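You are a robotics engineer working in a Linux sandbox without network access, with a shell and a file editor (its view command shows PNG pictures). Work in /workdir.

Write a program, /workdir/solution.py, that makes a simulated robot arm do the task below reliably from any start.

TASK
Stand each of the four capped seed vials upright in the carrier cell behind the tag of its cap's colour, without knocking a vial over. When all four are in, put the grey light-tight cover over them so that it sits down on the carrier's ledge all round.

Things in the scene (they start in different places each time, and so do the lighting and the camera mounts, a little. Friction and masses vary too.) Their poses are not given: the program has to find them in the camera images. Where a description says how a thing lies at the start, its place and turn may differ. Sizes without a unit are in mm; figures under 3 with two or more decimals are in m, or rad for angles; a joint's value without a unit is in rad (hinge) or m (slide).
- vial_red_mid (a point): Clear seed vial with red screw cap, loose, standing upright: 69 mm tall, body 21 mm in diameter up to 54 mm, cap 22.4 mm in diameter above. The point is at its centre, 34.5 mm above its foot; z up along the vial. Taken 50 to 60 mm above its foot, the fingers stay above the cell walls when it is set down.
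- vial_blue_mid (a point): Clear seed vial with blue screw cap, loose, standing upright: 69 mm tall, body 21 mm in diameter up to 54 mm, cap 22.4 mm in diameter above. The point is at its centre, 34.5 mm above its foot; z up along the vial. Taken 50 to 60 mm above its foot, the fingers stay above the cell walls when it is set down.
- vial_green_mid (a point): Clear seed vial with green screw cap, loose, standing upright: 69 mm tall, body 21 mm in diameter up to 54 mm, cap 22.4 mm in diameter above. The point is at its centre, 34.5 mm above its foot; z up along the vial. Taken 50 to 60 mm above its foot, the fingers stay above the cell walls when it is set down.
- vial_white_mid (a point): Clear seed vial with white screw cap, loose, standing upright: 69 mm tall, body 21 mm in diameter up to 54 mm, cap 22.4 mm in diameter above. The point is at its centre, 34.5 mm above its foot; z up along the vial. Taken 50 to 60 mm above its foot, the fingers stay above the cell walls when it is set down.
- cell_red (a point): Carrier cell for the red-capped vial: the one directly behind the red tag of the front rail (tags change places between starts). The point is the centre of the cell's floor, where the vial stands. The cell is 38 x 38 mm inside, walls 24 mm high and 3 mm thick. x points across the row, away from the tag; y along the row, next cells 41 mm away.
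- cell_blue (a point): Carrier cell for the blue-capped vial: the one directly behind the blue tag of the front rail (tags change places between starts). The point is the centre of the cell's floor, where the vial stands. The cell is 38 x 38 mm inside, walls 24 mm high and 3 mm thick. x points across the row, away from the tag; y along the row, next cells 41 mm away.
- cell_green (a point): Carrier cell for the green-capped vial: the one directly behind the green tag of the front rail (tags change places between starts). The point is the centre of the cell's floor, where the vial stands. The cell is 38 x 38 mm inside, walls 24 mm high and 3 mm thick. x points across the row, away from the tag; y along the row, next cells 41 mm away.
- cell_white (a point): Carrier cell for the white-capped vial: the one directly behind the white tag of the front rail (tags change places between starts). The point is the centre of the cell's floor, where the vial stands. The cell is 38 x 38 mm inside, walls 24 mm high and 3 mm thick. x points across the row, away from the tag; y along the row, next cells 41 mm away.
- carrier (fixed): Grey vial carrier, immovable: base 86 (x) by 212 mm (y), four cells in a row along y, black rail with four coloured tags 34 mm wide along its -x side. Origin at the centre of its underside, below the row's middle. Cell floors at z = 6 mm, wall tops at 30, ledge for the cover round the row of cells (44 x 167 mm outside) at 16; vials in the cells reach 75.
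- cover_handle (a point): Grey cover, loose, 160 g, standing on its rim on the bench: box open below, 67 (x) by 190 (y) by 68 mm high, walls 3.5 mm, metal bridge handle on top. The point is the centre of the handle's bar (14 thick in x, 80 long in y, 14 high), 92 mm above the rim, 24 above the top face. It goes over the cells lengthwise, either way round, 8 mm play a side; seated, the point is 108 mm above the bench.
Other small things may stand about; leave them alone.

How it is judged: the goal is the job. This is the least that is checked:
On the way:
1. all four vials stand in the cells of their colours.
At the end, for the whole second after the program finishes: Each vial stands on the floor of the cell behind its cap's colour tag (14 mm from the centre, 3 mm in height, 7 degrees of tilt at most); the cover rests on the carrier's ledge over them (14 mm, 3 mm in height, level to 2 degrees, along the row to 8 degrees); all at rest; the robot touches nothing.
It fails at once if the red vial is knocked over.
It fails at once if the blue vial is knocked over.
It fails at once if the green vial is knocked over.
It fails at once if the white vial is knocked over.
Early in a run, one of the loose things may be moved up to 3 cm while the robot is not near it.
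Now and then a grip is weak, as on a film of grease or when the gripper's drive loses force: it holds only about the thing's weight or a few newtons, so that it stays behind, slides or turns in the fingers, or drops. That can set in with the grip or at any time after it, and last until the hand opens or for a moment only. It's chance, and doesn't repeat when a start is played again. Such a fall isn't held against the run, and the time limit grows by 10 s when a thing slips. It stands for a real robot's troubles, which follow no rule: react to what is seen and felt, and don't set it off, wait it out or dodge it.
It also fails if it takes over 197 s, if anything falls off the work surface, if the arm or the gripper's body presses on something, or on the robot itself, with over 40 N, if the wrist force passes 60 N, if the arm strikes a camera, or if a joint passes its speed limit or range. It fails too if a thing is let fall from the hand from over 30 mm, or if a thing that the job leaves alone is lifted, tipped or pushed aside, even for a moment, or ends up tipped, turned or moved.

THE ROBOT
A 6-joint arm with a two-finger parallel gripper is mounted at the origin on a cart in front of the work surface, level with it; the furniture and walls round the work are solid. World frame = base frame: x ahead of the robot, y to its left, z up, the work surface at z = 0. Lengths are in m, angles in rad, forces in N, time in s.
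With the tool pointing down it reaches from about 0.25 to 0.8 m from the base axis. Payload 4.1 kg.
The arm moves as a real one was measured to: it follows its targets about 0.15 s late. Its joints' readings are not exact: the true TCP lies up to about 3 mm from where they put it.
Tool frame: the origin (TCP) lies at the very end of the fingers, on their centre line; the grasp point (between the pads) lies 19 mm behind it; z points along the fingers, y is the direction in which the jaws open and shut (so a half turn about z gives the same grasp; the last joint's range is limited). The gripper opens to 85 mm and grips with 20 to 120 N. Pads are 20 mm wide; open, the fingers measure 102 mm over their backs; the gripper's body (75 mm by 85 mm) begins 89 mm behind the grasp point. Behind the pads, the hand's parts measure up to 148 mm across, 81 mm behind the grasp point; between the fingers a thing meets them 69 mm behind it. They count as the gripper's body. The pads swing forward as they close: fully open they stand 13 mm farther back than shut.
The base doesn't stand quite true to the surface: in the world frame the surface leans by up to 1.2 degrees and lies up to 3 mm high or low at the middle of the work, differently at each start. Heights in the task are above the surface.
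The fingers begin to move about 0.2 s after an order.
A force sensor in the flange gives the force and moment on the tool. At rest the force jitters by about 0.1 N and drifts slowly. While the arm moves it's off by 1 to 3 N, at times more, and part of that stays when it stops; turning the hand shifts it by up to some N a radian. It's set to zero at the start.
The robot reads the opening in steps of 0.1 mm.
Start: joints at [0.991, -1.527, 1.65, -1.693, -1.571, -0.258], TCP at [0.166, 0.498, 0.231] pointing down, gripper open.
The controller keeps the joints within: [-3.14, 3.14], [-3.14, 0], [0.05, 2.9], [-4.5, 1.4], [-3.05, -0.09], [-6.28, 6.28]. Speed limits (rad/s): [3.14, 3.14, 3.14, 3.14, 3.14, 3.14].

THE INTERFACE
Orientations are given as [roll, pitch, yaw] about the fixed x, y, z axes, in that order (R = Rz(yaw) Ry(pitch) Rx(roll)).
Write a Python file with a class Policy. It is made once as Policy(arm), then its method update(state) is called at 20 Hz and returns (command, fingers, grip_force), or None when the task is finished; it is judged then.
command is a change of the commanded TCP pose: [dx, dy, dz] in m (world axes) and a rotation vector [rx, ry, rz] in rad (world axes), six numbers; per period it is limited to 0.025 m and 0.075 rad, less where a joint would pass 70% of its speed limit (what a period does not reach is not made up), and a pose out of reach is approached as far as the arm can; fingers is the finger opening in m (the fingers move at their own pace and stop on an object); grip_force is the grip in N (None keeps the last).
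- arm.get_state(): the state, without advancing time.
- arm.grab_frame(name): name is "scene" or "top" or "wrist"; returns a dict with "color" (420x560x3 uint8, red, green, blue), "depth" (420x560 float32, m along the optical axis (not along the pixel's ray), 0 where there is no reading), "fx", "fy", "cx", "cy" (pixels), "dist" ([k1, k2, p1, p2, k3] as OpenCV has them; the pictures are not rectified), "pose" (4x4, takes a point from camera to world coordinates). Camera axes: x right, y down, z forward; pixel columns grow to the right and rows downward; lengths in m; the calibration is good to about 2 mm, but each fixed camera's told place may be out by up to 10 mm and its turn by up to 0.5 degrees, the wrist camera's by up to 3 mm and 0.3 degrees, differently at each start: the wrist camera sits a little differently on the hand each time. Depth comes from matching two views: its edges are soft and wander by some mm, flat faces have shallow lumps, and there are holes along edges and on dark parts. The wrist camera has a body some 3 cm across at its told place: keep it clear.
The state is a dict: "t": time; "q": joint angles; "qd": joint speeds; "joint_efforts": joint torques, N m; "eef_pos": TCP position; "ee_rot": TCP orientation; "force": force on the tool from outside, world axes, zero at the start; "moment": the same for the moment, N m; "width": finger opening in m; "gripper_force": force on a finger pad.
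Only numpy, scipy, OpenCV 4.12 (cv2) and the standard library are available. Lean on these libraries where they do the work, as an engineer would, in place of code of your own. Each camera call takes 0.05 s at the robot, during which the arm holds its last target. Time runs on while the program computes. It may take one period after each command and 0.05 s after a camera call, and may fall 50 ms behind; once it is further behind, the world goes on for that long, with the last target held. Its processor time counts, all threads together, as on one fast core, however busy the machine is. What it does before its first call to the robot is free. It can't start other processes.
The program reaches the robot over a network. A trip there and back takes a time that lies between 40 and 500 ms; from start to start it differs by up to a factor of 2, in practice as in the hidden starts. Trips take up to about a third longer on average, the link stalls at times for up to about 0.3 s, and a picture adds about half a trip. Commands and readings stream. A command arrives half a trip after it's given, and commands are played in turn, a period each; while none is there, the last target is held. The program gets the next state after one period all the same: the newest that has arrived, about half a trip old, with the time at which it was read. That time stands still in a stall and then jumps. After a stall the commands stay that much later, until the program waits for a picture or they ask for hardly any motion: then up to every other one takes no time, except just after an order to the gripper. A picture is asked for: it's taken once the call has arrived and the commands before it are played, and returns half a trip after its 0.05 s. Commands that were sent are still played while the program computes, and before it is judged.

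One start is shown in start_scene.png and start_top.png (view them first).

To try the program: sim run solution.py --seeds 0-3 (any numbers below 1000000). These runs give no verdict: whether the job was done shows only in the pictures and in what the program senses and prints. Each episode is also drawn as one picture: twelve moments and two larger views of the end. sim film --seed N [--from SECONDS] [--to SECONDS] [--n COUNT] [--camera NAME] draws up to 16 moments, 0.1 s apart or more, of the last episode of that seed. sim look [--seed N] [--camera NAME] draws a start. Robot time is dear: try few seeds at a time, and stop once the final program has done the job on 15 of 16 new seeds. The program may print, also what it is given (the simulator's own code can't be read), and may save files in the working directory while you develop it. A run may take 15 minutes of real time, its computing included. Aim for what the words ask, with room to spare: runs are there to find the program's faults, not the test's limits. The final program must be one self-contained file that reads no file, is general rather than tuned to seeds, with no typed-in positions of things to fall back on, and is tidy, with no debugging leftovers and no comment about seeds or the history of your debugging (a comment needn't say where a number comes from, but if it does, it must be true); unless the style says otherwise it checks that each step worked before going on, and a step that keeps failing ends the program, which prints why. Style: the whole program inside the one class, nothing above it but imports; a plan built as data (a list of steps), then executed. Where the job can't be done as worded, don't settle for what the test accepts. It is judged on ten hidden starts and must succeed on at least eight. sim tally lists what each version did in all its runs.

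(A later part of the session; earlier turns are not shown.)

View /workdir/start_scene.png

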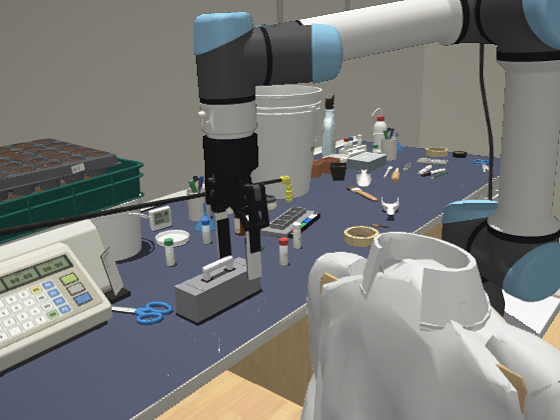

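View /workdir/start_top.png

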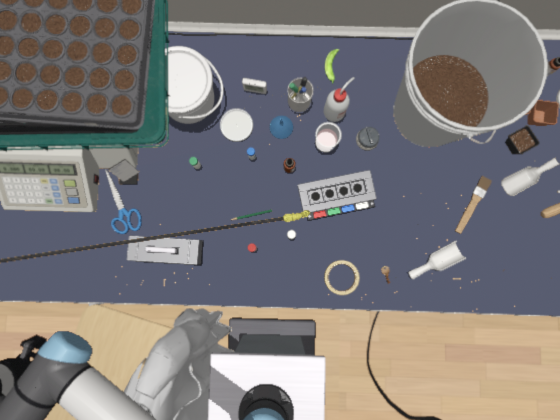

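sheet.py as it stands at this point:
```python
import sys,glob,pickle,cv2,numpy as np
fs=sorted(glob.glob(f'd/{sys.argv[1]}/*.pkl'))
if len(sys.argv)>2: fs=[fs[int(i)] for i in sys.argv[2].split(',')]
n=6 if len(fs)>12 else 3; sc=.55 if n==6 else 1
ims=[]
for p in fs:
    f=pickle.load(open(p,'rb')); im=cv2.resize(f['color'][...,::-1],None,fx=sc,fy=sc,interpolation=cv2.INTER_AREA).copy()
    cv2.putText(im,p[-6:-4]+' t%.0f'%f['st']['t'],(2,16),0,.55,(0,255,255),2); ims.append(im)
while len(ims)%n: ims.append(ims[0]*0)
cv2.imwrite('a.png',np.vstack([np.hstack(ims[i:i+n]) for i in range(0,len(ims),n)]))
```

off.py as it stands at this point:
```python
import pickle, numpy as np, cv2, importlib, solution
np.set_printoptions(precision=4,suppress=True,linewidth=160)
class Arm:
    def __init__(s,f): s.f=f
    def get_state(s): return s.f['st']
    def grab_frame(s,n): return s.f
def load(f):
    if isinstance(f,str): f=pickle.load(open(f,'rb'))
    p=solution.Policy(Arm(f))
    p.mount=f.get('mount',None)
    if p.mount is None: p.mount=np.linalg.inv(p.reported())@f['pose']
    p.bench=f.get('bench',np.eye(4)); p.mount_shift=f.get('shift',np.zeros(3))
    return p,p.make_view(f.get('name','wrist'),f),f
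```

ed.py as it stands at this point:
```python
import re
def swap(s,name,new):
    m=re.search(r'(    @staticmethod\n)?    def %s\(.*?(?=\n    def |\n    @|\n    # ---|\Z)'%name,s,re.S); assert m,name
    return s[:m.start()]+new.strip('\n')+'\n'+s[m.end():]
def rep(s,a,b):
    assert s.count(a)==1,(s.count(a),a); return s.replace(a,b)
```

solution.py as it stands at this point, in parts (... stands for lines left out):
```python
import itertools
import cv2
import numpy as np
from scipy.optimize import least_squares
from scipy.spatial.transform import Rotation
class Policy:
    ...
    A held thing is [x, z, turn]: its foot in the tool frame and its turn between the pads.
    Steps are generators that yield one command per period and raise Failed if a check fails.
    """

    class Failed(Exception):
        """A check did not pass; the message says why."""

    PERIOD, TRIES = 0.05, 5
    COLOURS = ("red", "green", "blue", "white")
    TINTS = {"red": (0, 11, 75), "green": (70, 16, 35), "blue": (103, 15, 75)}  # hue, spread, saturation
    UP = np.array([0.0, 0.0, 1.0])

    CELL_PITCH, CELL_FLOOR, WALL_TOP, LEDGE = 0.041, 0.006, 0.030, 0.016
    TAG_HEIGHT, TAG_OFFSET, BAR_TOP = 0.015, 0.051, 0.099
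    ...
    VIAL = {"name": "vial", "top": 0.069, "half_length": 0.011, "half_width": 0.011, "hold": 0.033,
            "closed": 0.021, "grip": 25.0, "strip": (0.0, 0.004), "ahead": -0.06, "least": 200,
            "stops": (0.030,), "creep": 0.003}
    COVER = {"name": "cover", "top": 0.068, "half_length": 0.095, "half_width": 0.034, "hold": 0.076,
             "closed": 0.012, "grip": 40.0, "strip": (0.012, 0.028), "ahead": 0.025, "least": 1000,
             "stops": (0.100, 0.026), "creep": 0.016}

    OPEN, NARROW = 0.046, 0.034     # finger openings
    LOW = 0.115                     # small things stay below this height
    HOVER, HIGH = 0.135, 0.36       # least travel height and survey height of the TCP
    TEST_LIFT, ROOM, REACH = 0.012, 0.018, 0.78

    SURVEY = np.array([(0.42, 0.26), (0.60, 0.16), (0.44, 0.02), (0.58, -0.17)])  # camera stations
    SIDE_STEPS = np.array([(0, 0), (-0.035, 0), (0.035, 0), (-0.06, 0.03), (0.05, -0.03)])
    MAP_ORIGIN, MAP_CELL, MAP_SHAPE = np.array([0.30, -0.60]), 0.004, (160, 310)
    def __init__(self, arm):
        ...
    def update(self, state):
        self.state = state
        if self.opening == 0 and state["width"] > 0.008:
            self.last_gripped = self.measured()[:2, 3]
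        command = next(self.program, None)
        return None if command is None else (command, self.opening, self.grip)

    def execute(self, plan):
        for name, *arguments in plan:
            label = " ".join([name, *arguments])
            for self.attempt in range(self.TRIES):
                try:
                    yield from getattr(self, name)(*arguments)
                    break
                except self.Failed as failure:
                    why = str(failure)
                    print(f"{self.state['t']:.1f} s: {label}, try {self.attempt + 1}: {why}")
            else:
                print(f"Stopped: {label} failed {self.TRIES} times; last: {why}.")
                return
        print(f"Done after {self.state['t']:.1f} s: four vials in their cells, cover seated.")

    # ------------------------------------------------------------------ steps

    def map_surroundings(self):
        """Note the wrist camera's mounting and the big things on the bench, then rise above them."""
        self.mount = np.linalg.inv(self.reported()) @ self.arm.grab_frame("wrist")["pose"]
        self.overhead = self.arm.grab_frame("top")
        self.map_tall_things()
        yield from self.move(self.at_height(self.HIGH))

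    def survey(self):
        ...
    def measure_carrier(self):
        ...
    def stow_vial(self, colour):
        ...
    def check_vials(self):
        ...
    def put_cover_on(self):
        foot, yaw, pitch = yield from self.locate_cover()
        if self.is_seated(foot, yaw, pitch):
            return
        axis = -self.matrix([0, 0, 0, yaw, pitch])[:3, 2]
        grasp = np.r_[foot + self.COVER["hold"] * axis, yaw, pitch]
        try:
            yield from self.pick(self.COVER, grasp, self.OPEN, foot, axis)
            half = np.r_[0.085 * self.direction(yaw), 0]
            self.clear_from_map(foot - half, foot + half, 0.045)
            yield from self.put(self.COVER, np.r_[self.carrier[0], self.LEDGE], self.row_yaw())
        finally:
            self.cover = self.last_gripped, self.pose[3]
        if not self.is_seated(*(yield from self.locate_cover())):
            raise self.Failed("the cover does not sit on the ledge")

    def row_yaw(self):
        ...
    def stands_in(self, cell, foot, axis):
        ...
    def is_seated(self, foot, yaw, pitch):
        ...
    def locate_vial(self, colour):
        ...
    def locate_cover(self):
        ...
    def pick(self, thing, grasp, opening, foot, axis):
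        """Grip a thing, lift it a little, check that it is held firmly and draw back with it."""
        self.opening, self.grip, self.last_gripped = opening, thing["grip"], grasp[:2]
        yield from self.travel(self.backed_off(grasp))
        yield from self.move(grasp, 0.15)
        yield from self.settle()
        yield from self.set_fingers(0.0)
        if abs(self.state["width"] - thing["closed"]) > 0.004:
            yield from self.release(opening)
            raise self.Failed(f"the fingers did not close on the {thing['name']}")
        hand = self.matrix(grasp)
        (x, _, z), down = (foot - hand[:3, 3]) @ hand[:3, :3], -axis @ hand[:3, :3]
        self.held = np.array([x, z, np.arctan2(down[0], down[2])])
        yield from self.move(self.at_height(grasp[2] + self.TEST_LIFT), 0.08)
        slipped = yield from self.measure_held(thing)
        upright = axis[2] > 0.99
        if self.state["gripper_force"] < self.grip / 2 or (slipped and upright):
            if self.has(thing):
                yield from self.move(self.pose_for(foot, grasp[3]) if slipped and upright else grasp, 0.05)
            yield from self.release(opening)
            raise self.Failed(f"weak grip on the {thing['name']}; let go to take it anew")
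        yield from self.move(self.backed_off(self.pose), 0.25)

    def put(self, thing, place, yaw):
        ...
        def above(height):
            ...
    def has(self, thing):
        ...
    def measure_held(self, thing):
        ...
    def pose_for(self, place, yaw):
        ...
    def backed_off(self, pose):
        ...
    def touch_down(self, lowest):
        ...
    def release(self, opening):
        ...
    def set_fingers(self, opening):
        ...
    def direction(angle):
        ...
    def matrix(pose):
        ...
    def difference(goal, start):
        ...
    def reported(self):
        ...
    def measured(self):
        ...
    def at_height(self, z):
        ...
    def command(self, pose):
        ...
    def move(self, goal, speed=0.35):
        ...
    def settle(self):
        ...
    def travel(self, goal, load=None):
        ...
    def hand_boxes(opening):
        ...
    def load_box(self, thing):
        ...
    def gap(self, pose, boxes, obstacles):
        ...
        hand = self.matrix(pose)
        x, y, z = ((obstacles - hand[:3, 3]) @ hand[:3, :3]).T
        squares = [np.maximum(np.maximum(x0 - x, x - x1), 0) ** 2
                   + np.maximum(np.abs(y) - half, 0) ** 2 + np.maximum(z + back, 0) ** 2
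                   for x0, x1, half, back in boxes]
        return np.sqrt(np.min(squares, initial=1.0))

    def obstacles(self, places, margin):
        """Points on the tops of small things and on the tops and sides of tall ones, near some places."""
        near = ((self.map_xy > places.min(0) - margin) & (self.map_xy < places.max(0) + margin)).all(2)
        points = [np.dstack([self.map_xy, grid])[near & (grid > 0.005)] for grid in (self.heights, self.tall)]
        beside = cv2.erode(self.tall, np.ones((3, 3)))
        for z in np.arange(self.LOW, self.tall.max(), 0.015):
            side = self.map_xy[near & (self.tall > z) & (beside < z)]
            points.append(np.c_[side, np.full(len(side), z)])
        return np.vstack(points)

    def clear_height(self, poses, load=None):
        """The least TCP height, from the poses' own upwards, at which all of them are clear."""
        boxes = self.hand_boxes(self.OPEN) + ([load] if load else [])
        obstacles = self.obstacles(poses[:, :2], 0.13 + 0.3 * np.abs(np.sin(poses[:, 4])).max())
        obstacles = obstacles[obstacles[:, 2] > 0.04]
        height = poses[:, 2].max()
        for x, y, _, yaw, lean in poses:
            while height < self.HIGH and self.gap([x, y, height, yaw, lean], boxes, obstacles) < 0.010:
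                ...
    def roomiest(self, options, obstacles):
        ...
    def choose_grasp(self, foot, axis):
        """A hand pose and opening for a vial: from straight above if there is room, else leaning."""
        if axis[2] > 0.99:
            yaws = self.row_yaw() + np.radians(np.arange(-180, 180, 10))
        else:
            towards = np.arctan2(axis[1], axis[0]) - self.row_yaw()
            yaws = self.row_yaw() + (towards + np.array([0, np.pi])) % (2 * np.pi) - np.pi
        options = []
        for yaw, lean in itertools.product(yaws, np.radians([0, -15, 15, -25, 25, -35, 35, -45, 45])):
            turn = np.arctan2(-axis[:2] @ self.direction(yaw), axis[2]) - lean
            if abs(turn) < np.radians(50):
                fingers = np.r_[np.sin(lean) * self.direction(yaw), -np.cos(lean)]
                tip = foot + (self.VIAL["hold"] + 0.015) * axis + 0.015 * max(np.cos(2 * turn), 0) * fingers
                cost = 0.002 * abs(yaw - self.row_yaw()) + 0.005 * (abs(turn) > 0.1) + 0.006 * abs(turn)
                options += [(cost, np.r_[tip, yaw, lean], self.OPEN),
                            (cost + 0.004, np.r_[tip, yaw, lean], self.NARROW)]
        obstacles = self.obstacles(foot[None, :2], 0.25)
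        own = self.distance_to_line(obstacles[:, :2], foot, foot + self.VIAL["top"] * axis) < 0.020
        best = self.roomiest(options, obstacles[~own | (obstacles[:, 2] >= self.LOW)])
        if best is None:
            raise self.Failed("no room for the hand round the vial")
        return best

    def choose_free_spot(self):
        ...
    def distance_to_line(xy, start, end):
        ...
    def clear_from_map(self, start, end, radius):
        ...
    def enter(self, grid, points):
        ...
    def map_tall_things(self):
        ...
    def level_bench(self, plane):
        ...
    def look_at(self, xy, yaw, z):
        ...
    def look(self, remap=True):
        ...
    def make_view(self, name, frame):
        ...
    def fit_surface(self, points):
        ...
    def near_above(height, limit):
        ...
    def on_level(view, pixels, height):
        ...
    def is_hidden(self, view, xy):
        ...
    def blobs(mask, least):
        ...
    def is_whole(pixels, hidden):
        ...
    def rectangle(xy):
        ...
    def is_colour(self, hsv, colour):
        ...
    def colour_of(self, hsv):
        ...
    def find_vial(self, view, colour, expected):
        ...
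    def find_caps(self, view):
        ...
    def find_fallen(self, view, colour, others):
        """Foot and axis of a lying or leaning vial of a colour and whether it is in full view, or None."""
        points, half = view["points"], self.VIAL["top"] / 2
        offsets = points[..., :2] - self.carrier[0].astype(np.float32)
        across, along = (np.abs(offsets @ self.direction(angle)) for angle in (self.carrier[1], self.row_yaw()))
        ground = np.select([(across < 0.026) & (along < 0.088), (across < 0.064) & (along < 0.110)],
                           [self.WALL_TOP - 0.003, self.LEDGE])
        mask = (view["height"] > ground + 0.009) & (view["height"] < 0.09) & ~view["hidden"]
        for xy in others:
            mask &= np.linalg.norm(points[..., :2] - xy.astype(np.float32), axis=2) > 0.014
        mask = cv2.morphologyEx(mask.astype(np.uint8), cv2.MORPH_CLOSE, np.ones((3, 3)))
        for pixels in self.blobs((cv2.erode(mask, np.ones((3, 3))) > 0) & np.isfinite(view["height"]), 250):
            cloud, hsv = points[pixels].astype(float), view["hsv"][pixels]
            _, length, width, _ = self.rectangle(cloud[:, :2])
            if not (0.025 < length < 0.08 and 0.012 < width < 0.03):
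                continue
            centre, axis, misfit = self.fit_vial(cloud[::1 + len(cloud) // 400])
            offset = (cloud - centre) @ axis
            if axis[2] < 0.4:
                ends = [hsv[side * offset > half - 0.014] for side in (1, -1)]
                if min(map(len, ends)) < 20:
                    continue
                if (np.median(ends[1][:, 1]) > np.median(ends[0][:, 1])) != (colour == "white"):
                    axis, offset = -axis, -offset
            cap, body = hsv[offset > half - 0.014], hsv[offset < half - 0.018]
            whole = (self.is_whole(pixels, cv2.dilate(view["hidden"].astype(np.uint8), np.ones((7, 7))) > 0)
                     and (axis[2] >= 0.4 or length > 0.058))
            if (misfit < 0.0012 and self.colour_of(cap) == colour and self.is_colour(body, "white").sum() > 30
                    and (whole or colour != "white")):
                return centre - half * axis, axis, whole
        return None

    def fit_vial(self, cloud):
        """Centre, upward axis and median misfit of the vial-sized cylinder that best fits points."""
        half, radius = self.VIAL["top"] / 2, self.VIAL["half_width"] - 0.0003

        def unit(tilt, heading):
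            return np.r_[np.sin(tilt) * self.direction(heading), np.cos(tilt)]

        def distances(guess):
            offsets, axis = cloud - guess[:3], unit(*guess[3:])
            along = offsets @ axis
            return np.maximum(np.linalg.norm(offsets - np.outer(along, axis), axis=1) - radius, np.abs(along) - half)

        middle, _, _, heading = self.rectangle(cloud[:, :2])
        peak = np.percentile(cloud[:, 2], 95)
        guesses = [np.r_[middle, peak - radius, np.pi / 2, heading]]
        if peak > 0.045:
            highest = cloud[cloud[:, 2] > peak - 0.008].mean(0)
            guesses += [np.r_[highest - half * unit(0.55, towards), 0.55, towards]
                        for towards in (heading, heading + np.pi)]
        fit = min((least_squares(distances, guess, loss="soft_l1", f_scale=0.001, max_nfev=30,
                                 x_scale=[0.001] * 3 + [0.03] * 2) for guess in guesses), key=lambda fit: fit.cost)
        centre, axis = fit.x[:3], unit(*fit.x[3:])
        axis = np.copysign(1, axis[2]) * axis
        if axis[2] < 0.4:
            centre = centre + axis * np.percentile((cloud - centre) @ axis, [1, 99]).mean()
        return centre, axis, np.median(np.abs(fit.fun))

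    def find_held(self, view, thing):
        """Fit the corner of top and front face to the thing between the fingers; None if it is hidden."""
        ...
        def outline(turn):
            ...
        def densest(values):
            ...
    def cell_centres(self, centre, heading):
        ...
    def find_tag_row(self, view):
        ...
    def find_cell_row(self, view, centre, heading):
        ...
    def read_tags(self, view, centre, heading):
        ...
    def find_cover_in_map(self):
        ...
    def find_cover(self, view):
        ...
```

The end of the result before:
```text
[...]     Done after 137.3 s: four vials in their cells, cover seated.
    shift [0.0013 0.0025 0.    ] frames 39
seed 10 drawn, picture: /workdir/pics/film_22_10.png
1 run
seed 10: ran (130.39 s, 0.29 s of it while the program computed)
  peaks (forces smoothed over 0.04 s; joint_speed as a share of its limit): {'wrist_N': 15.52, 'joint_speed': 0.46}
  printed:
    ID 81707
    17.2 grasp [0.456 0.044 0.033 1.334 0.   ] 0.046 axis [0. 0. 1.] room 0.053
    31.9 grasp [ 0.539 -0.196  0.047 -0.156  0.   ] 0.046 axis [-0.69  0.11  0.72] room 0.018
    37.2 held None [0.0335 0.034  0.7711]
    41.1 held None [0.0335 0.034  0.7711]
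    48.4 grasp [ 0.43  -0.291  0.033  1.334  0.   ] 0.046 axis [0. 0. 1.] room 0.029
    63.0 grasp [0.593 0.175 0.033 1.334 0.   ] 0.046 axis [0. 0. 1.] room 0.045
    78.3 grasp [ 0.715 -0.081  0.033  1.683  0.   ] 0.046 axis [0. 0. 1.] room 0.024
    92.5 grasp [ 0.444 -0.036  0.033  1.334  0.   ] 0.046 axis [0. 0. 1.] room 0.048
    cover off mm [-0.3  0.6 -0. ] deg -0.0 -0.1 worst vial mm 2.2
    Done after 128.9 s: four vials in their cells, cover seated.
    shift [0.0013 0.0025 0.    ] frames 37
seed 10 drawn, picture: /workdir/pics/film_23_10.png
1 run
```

```bash
cd /workdir; python3 sheet.py e3be6; cp a.png b.png; python3 sheet.py 81707 9,10,11,12,13,14,15,16,17; sim tally
```

View /workdir/b.png

View /workdir/a.png

```text
version 1, dump.py: 6 runs, on seeds 0-5; peak wrist force 0 N, highest fall 0 mm, largest shift of a thing to be left alone 0 mm
version 2, probe.py: 1 runs, on seeds 0; peak wrist force 1 N, highest fall 0 mm, largest shift of a thing to be left alone 0 mm
version 3, dev.py: 2 runs, on seeds 0-1; peak wrist force 18 N, highest fall 0 mm, largest shift of a thing to be left alone 0 mm
version 4, dev.py: 8 runs, on seeds 2-9; peak wrist force 43 N, highest fall 0 mm, largest shift of a thing to be left alone 0 mm
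version 5, dev.py: 4 runs, on seeds 8-11; peak wrist force 19 N, highest fall 0 mm, largest shift of a thing to be left alone 0 mm
version 6, dev1.py: 1 runs, on seeds 10; peak wrist force 22 N, highest fall 0 mm, largest shift of a thing to be left alone 0 mm
version 7, dev2.py: 1 runs, on seeds 10; peak wrist force 16 N, highest fall 0 mm, largest shift of a thing to be left alone 0 mm
The program as it stands hasn't run.
```

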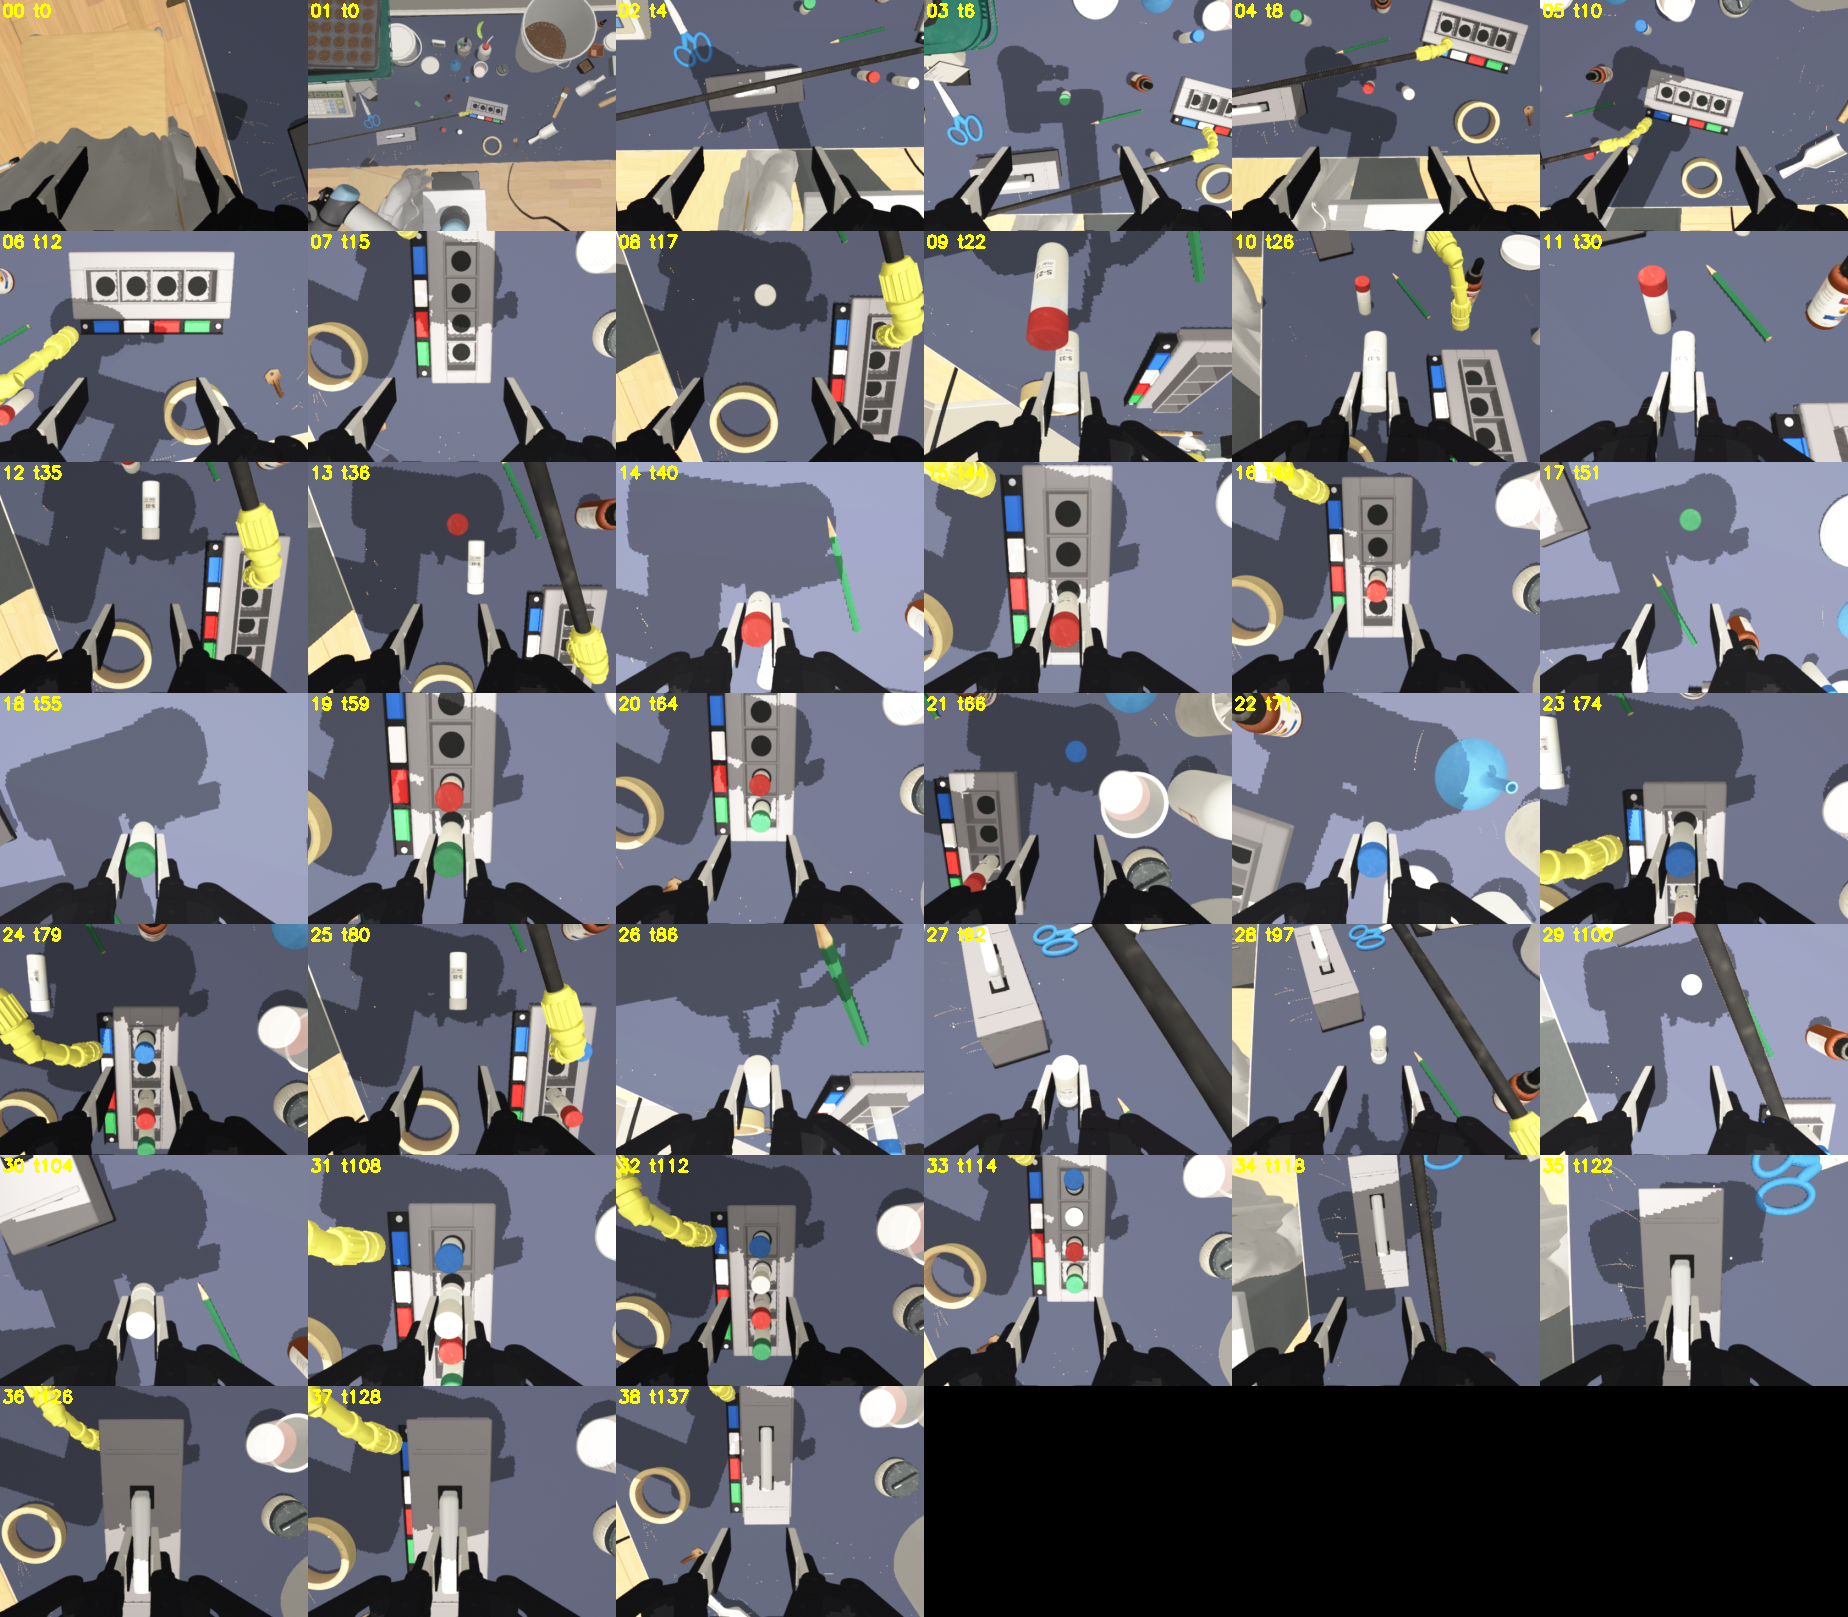

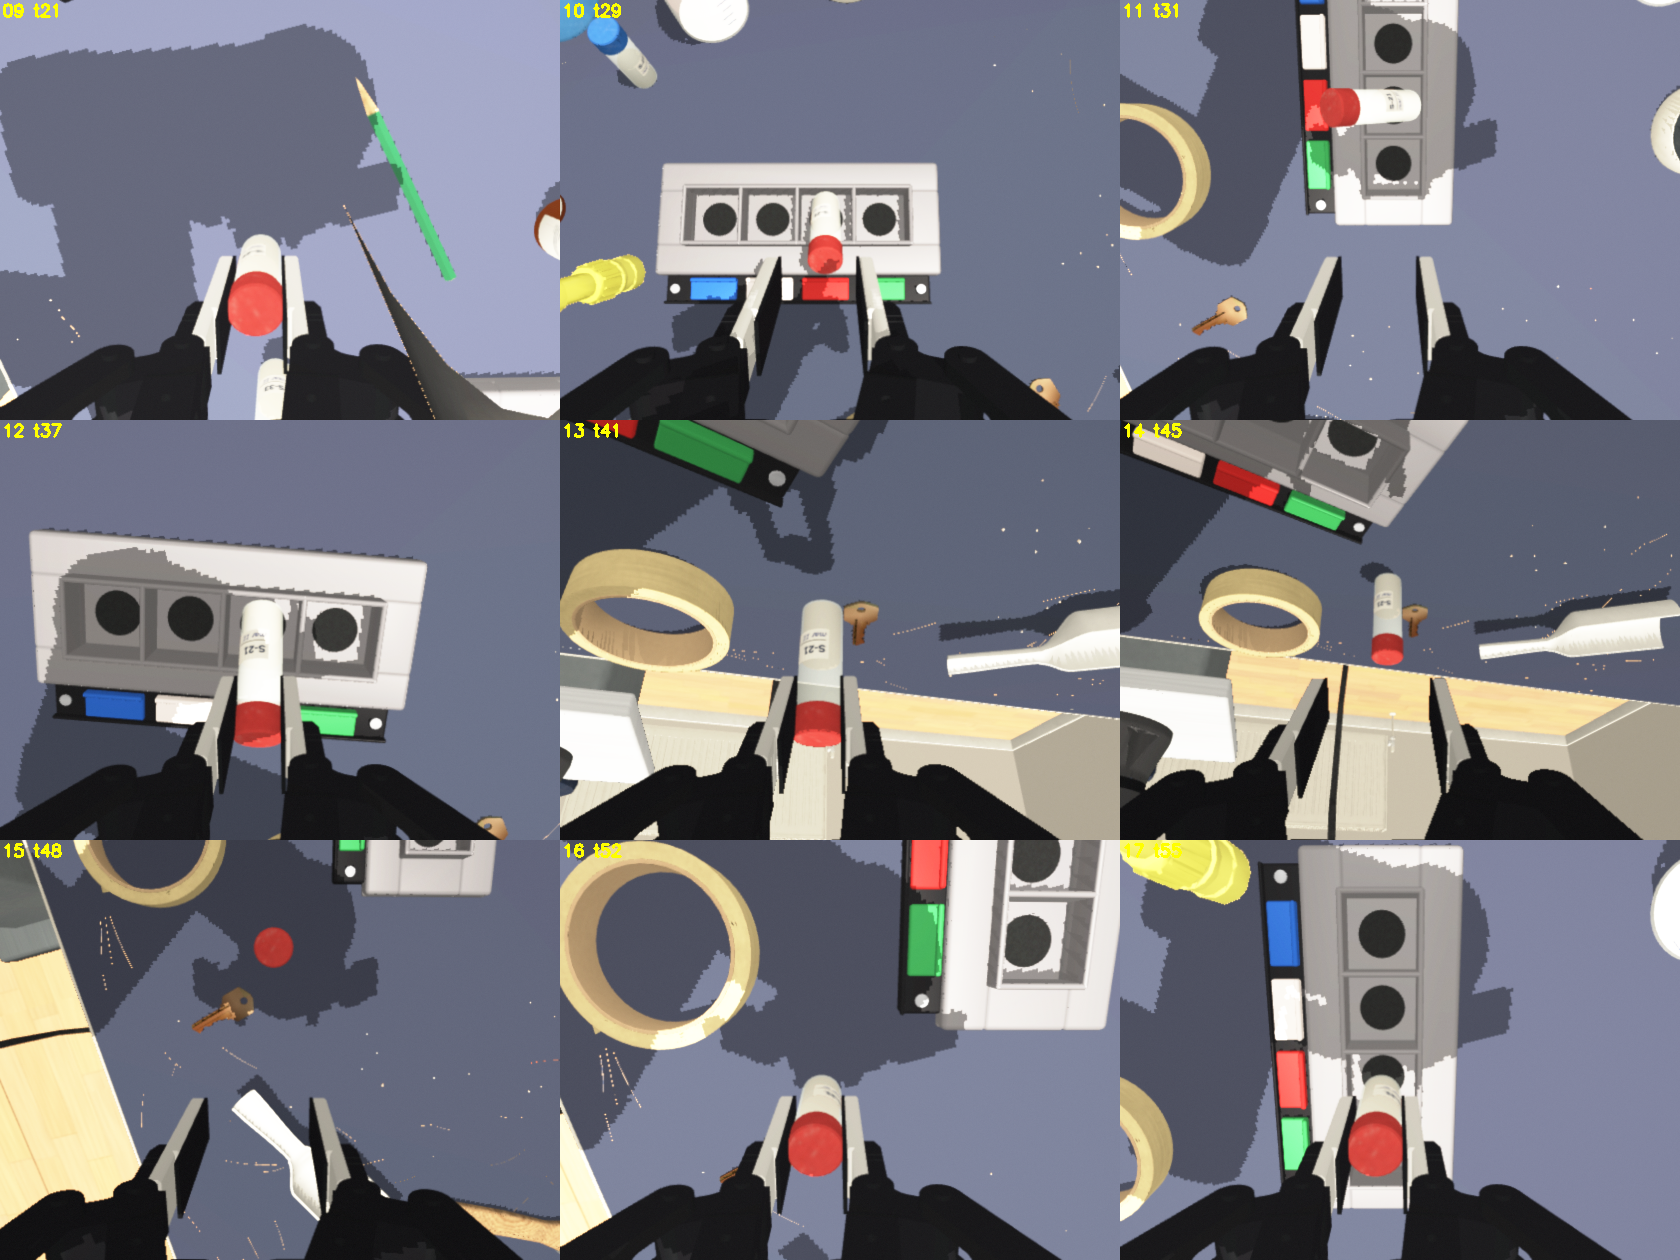

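```bash
cd /workdir; python3 -c "
from off import *
import glob
for n in sorted(glob.glob('d/e3be6/*.pkl'))+sorted(glob.glob('d/81707/1[23].pkl')):
    f=pickle.load(open(n,'rb'))
    if f['st']['width']<.03: print(n[-6:-4],round(f['st']['width'],4),round(f['st']['gripper_force']),end='; ')
print()
ims=[]
for i in (12,13,24,25):
    p,v,f=load('d/e3be6/%02d.pkl'%i); p.carrier=(np.array([.575,-.175]),-.237)
    r=p.find_fallen(v,'white',[np.array([.456,.044])]); print(i,r)
    if not r: continue
    foot,ax,_=r; 
    allp=np.ones(v['height'].shape,bool); xy=p.on_level(v,allp,foot[2]); a=(xy-foot[:2])@ax[:2]; b=(xy-foot[:2])@[-ax[1],ax[0]]; hsv=v['hsv'].reshape(-1,3)
    for s in np.arange(-.003,.072,.005):
        m=(a>s)&(a<s+.005); mid=m&(np.abs(b)<.006); m2=m&(np.abs(b)<.016)
        print('  %.3f'%s,np.median(hsv[mid],0),hsv[mid,2].min(),'w %.1f'%(32*p.is_colour(hsv[m2],'white').mean()),'h %.1f'%(1000*np.nanpercentile(v['height'].ravel()[mid],80)))
    ims.append(cv2.resize(f['color'][20:260,180:380,::-1],None,fx=3,fy=3))
cv2.imwrite('a.png',np.hstack(ims))
"
```

View /workdir/a.png

```text
09 0.0194 27; 10 0.0194 27; 11 0.0194 27; 14 0.0207 26; 15 0.0207 26; 18 0.0207 27; 19 0.0207 27; 22 0.0207 27; 23 0.0207 27; 26 0.0185 27; 27 0.0185 27; 30 0.0194 27; 31 0.0194 27; 35 0.0117 41; 36 0.0117 41; 37 0.0117 41; 12 0.0195 28; 13 0.0195 28; 
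12 (array([ 0.4575, -0.0499,  0.011 ]), array([ 0.2266,  0.9738, -0.0176]), True)
  -0.003 [ 23.  26. 115.] 69 w 11.6 h 19.1
  0.002 [ 22.  26. 218.] 210 w 22.9 h 22.1
  0.007 [ 22.  26. 216.] 208 w 23.9 h 22.2
  0.012 [ 26.  11. 241.] 203 w 21.5 h 21.5
  0.017 [ 30.   4. 251.] 243 w 22.2 h 21.4
  0.022 [ 30.   4. 251.] 243 w 22.3 h 21.4
  0.027 [ 30.   4. 251.] 243 w 22.3 h 21.1
  0.032 [ 30.    5.  249.5] 226 w 22.2 h 21.0
  0.037 [ 23.   26.  214.5] 114 w 21.3 h 21.3
  0.042 [ 22.  28. 220.] 116 w 22.2 h 21.4
  0.047 [ 22.  23. 223.] 151 w 21.3 h 21.2
  0.052 [ 27.    7.5 253. ] 249 w 21.7 h 21.4
  0.057 [ 27.   7. 253.] 249 w 21.8 h 21.1
  0.062 [ 27.   7. 253.] 249 w 22.1 h 21.0
  0.067 [ 30.   9. 249.] 69 w 15.4 h 19.4
13 (array([0.4745, 0.0174, 0.0099]), array([-0.2483, -0.9684,  0.0219]), True)
  -0.003 [ 30.  23. 137.] 73 w 12.2 h 14.7
  0.002 [ 30.   4. 254.] 251 w 22.0 h 20.8
  0.007 [ 30.   4. 254.] 253 w 21.9 h 21.2
  0.012 [ 30.   4. 254.] 252 w 21.3 h 20.9
  0.017 [ 24.  13. 246.] 193 w 23.6 h 21.3
  0.022 [ 22.  24. 218.] 167 w 28.6 h 21.6
  0.027 [ 22.  23. 196.] 133 w 32.0 h 21.8
  0.032 [ 25.    4.5 252. ] 156 w 32.0 h 21.7
  0.037 [ 30.   3. 253.] 250 w 32.0 h 21.6
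  0.042 [ 30.   3. 253.] 249 w 32.0 h 21.4
  0.047 [ 30.   3. 253.] 250 w 32.0 h 21.6
  0.052 [ 30.   2. 254.] 236 w 32.0 h 21.6
  0.057 [ 24.5   2.  255. ] 239 w 32.0 h 22.3
  0.062 [ 30.   1. 255.] 255 w 32.0 h 22.7
  0.067 [ 23.   1. 255.] 240 w 32.0 h 22.5
24 (array([0.473 , 0.0168, 0.0098]), array([-0.2213, -0.9749,  0.0238]), True)
  -0.003 [ 30.  17. 185.] 64 w 22.0 h 17.5
  0.002 [ 26.  12. 250.] 226 w 27.4 h 20.8
  0.007 [ 26.  13. 249.] 226 w 27.1 h 20.7
  0.012 [ 26.  13. 249.] 222 w 27.3 h 21.0
  0.017 [ 24.  20. 232.] 156 w 26.6 h 21.2
  0.022 [ 24.  28. 227.] 147 w 27.2 h 21.7
  0.027 [ 25.  18. 228.] 106 w 26.2 h 21.5
  0.032 [ 30.    8.5 241. ] 207 w 27.6 h 21.4
  0.037 [ 30.   7. 241.] 205 w 28.6 h 20.9
  0.042 [ 30.   7. 243.] 204 w 27.1 h 20.8
  0.047 [ 30.   7. 242.] 204 w 28.5 h 21.4
  0.052 [ 30.  10. 242.] 190 w 27.2 h 21.3
  0.057 [ 24.   7. 253.] 231 w 28.0 h 22.0
  0.062 [ 24.   6. 253.] 229 w 28.1 h 21.8
  0.067 [ 25.  11. 237.] 110 w 29.8 h 17.2
25 (array([ 0.4568, -0.05  ,  0.0113]), array([ 0.2363,  0.9714, -0.0242]), True)
  -0.003 [ 23.  26. 137.] 70 w 11.6 h 21.6
  0.002 [ 22.  26. 220.] 213 w 22.8 h 22.5
  0.007 [ 22.  26. 218.] 211 w 22.8 h 22.6
  0.012 [ 25.   13.5 238. ] 209 w 22.0 h 21.4
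  0.017 [ 30.   4. 252.] 246 w 21.9 h 21.1
  0.022 [ 30.   4. 252.] 246 w 22.3 h 21.6
  0.027 [ 30.   4. 252.] 247 w 22.3 h 21.5
  0.032 [ 30.   5. 250.] 228 w 21.9 h 21.5
  0.037 [ 23.   24.  208.5] 118 w 21.8 h 21.4
  0.042 [ 23.  28. 224.] 151 w 21.8 h 21.5
  0.047 [ 23.   23.  226.5] 154 w 21.8 h 21.3
  0.052 [ 27.   6. 253.] 250 w 21.8 h 21.2
  0.057 [ 27.   6. 253.] 251 w 21.8 h 20.9
  0.062 [ 27.   6. 253.] 251 w 21.8 h 21.0
  0.067 [ 30.   9. 236.] 70 w 14.2 h 19.6
```

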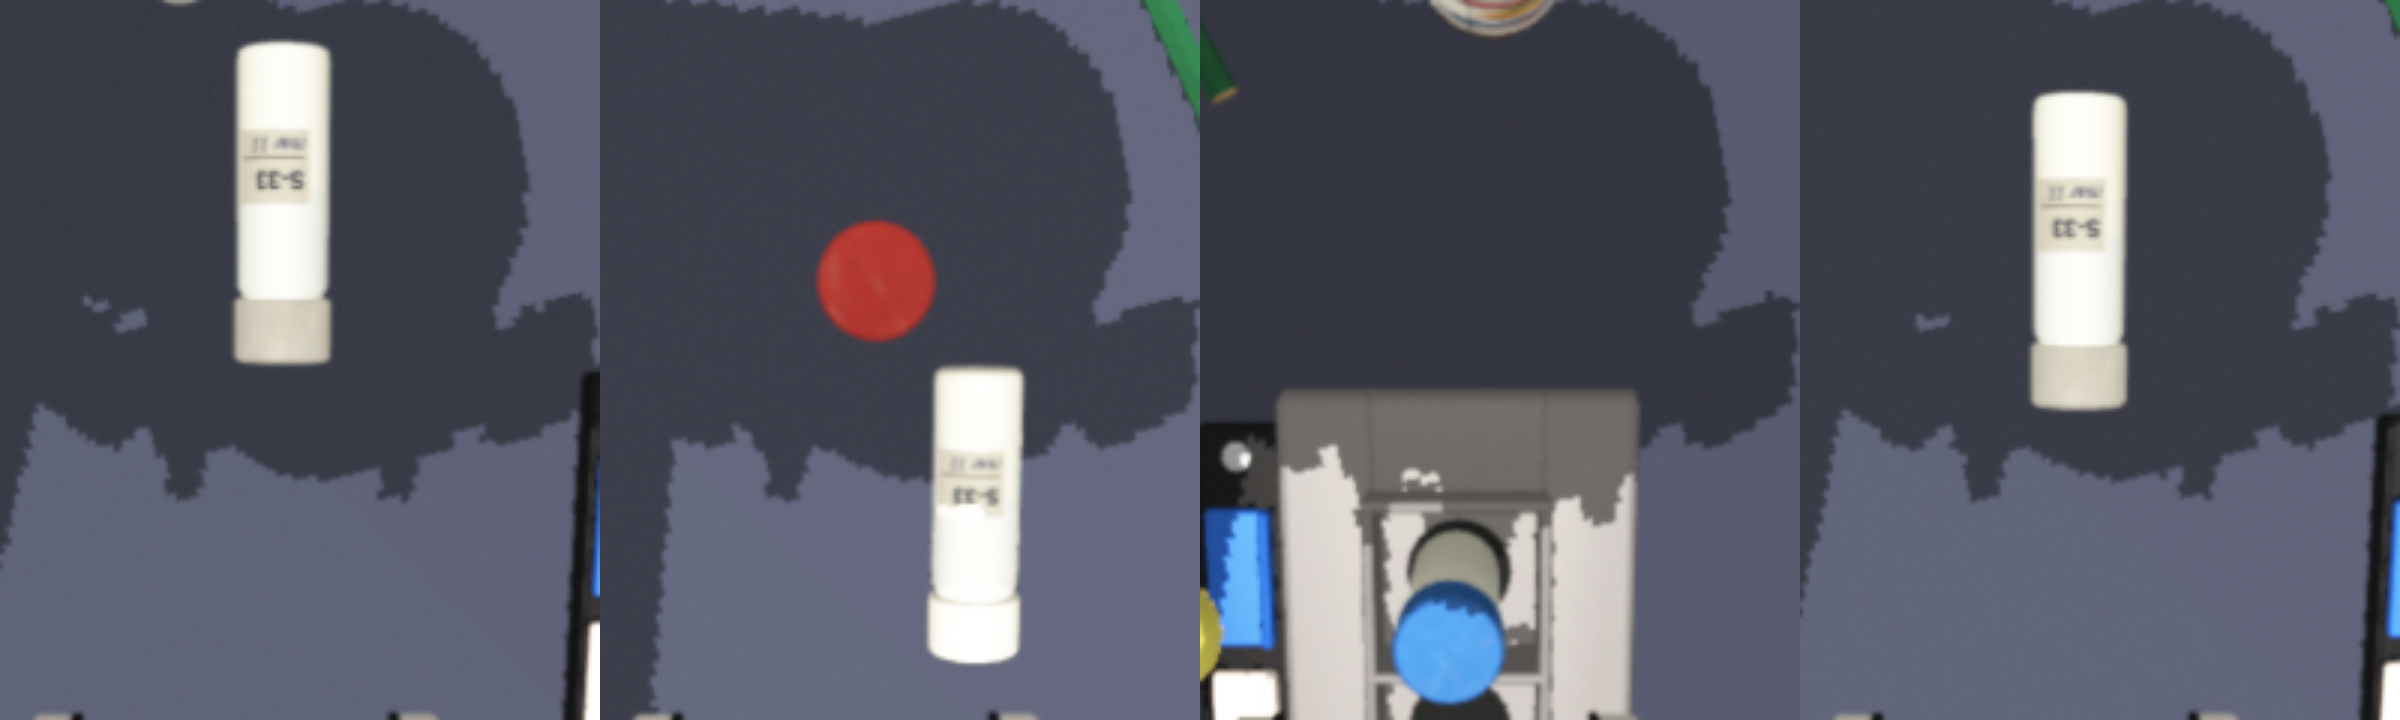

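```bash
cd /workdir; cat > e4.py <<'E'
from ed import *
s=open('solution.py').read()
s=rep(s,'''            if axis[2] < 0.4:
                ends = [hsv[side * offset > half - 0.014] for side in (1, -1)]
                if min(map(len, ends)) < 20:
                    continue
                if (np.median(ends[1][:, 1]) > np.median(ends[0][:, 1])) != (colour == "white"):
                    axis, offset = -axis, -offset
''','''            # A white cap is told by being thicker than the body, which makes its end the higher one.
            if colour != "white" and axis[2] < 0.4 and self.colour_of(hsv[offset < 0.014 - half]) == colour:
                axis, offset = -axis, -offset
''')
s=swap(s,'obstacles','''
    def obstacles(self, places, margin):
        """Points on the tops and sides of the mapped things near some places; tall ones may overhang."""
        near = ((self.map_xy > places.min(0) - margin) & (self.map_xy < places.max(0) + margin)).all(2)
        points = []
        for grid, lowest in ((self.heights, 0.015), (self.tall, self.LOW)):
            points.append(np.dstack([self.map_xy, grid])[near & (grid > 0.005)])
            beside = cv2.erode(grid, np.ones((3, 3)))
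            for z in np.arange(lowest, grid.max(), 0.015):
                side = self.map_xy[near & (grid > z) & (beside < z)]
                points.append(np.c_[side, np.full(len(side), z)])
        return np.vstack(points)
''')
s=swap(s,'execute','''
    def execute(self, plan):
        """Run the steps in turn, repeating one that fails; a blocked one waits for the next of its kind."""
        failures = dict.fromkeys(plan, 0)
        while plan:
            step = plan[0]
            self.attempt = failures[step]
            try:
                yield from getattr(self, step[0])(*step[1:])
                plan.pop(0)
            except self.Failed as why:
                failures[step] += 1
                print(f"{self.state['t']:.1f} s: {' '.join(step)}, try {failures[step]}: {why}")
                if failures[step] == self.TRIES:
                    print(f"Stopped: {' '.join(step)} keeps failing: {why}.")
                    return
                if isinstance(why, self.Blocked):
                    plan.insert(sum(other[0] == step[0] for other in plan[1:]), plan.pop(0))
        print(f"Done after {self.state['t']:.1f} s: four vials in their cells, cover seated.")
''')
s=rep(s,'a blocked one waits for the next of its kind','a blocked one goes last among its kind')
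s=rep(s,'''    PERIOD, TRIES''','''    class Blocked(Failed):
        """Something is in the way that a later step may take away."""

    PERIOD, TRIES''')
s=rep(s,'self.Failed("no room for','self.Blocked("no room for')
s=rep(s,'np.radians(50)','np.radians(57)')
s=rep(s,'self.pick(self.COVER, grasp, self.OPEN','self.pick(self.COVER, grasp, self.NARROW')
s=rep(s,'''        hand = self.matrix(grasp)
''','''        upright = axis[2] > 0.99
        if thing is self.VIAL and upright and grasp[4] == 0 and self.state["width"] < self.CAP_GRIPPED:
            yield from self.release(opening)
            raise self.Failed("the vial's top is too thin to be its cap: it stands upside down")
        hand = self.matrix(grasp)
''')
s=rep(s,'''        slipped = yield from self.measure_held(thing)
        upright = axis[2] > 0.99
''','''        slipped = yield from self.measure_held(thing)
''')
s=rep(s,'''    LOW = 0.115 ''','''    CAP_GRIPPED = 0.0199            # the fingers read more than this on a cap and less on a vial's body
    LOW = 0.115 ''')
open('solution.py','w').write(s)
E
python3 e4.py; cat > inj3.py <<'E'
    def put(s, thing, place, yaw):
        if thing is s.COVER and not getattr(s,'_d2',0):
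            s._d2=1; place=place+np.r_[.012*s.direction(s.carrier[1]),0]
        yield from super().put(thing,place,yaw)
E
cat solution.py devtail.py inj1.py inj3.py > dev1.py; sim run dev1.py --seeds 4
```

```text
seed 4: ran (174.82 s, 1.25 s of it while the program computed)
  peaks (forces smoothed over 0.04 s; joint_speed as a share of its limit): {'wrist_N': 15.42, 'joint_speed': 0.62}
  printed:
    ID 309bc
    22.4 held None [0.0339 0.0339 0.7854]
    lay at [0.634      0.114      0.0125     2.33464699 0.78539816] [0.03394113 0.03394113 0.78539816]
    31.1 s: stow_vial red, try 1: the arm does not reach its target
    35.8 grasp [ 0.486 -0.035  0.033  1.462  0.   ] 0.046 axis [0. 0. 1.] room 0.016
    50.4 grasp [0.603 0.    0.033 1.287 0.   ] 0.046 axis [0. 0. 1.] room 0.028
    65.9 grasp [0.643 0.189 0.033 1.811 0.   ] 0.046 axis [0. 0. 1.] room 0.022
    100.5 s: stow_vial white, try 1: cannot find the vial
    118.8 s: stow_vial white, try 2: cannot find the vial
    136.8 s: stow_vial white, try 3: cannot find the vial
    155.2 s: stow_vial white, try 4: cannot find the vial
    173.4 s: stow_vial white, try 5: cannot find the vial
    Stopped: stow_vial white keeps failing: cannot find the vial.
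    shift [-0.0007  0.0005  0.    ] frames 72
seed 4 drawn, picture: /workdir/pics/film_24_4.png
1 run
```

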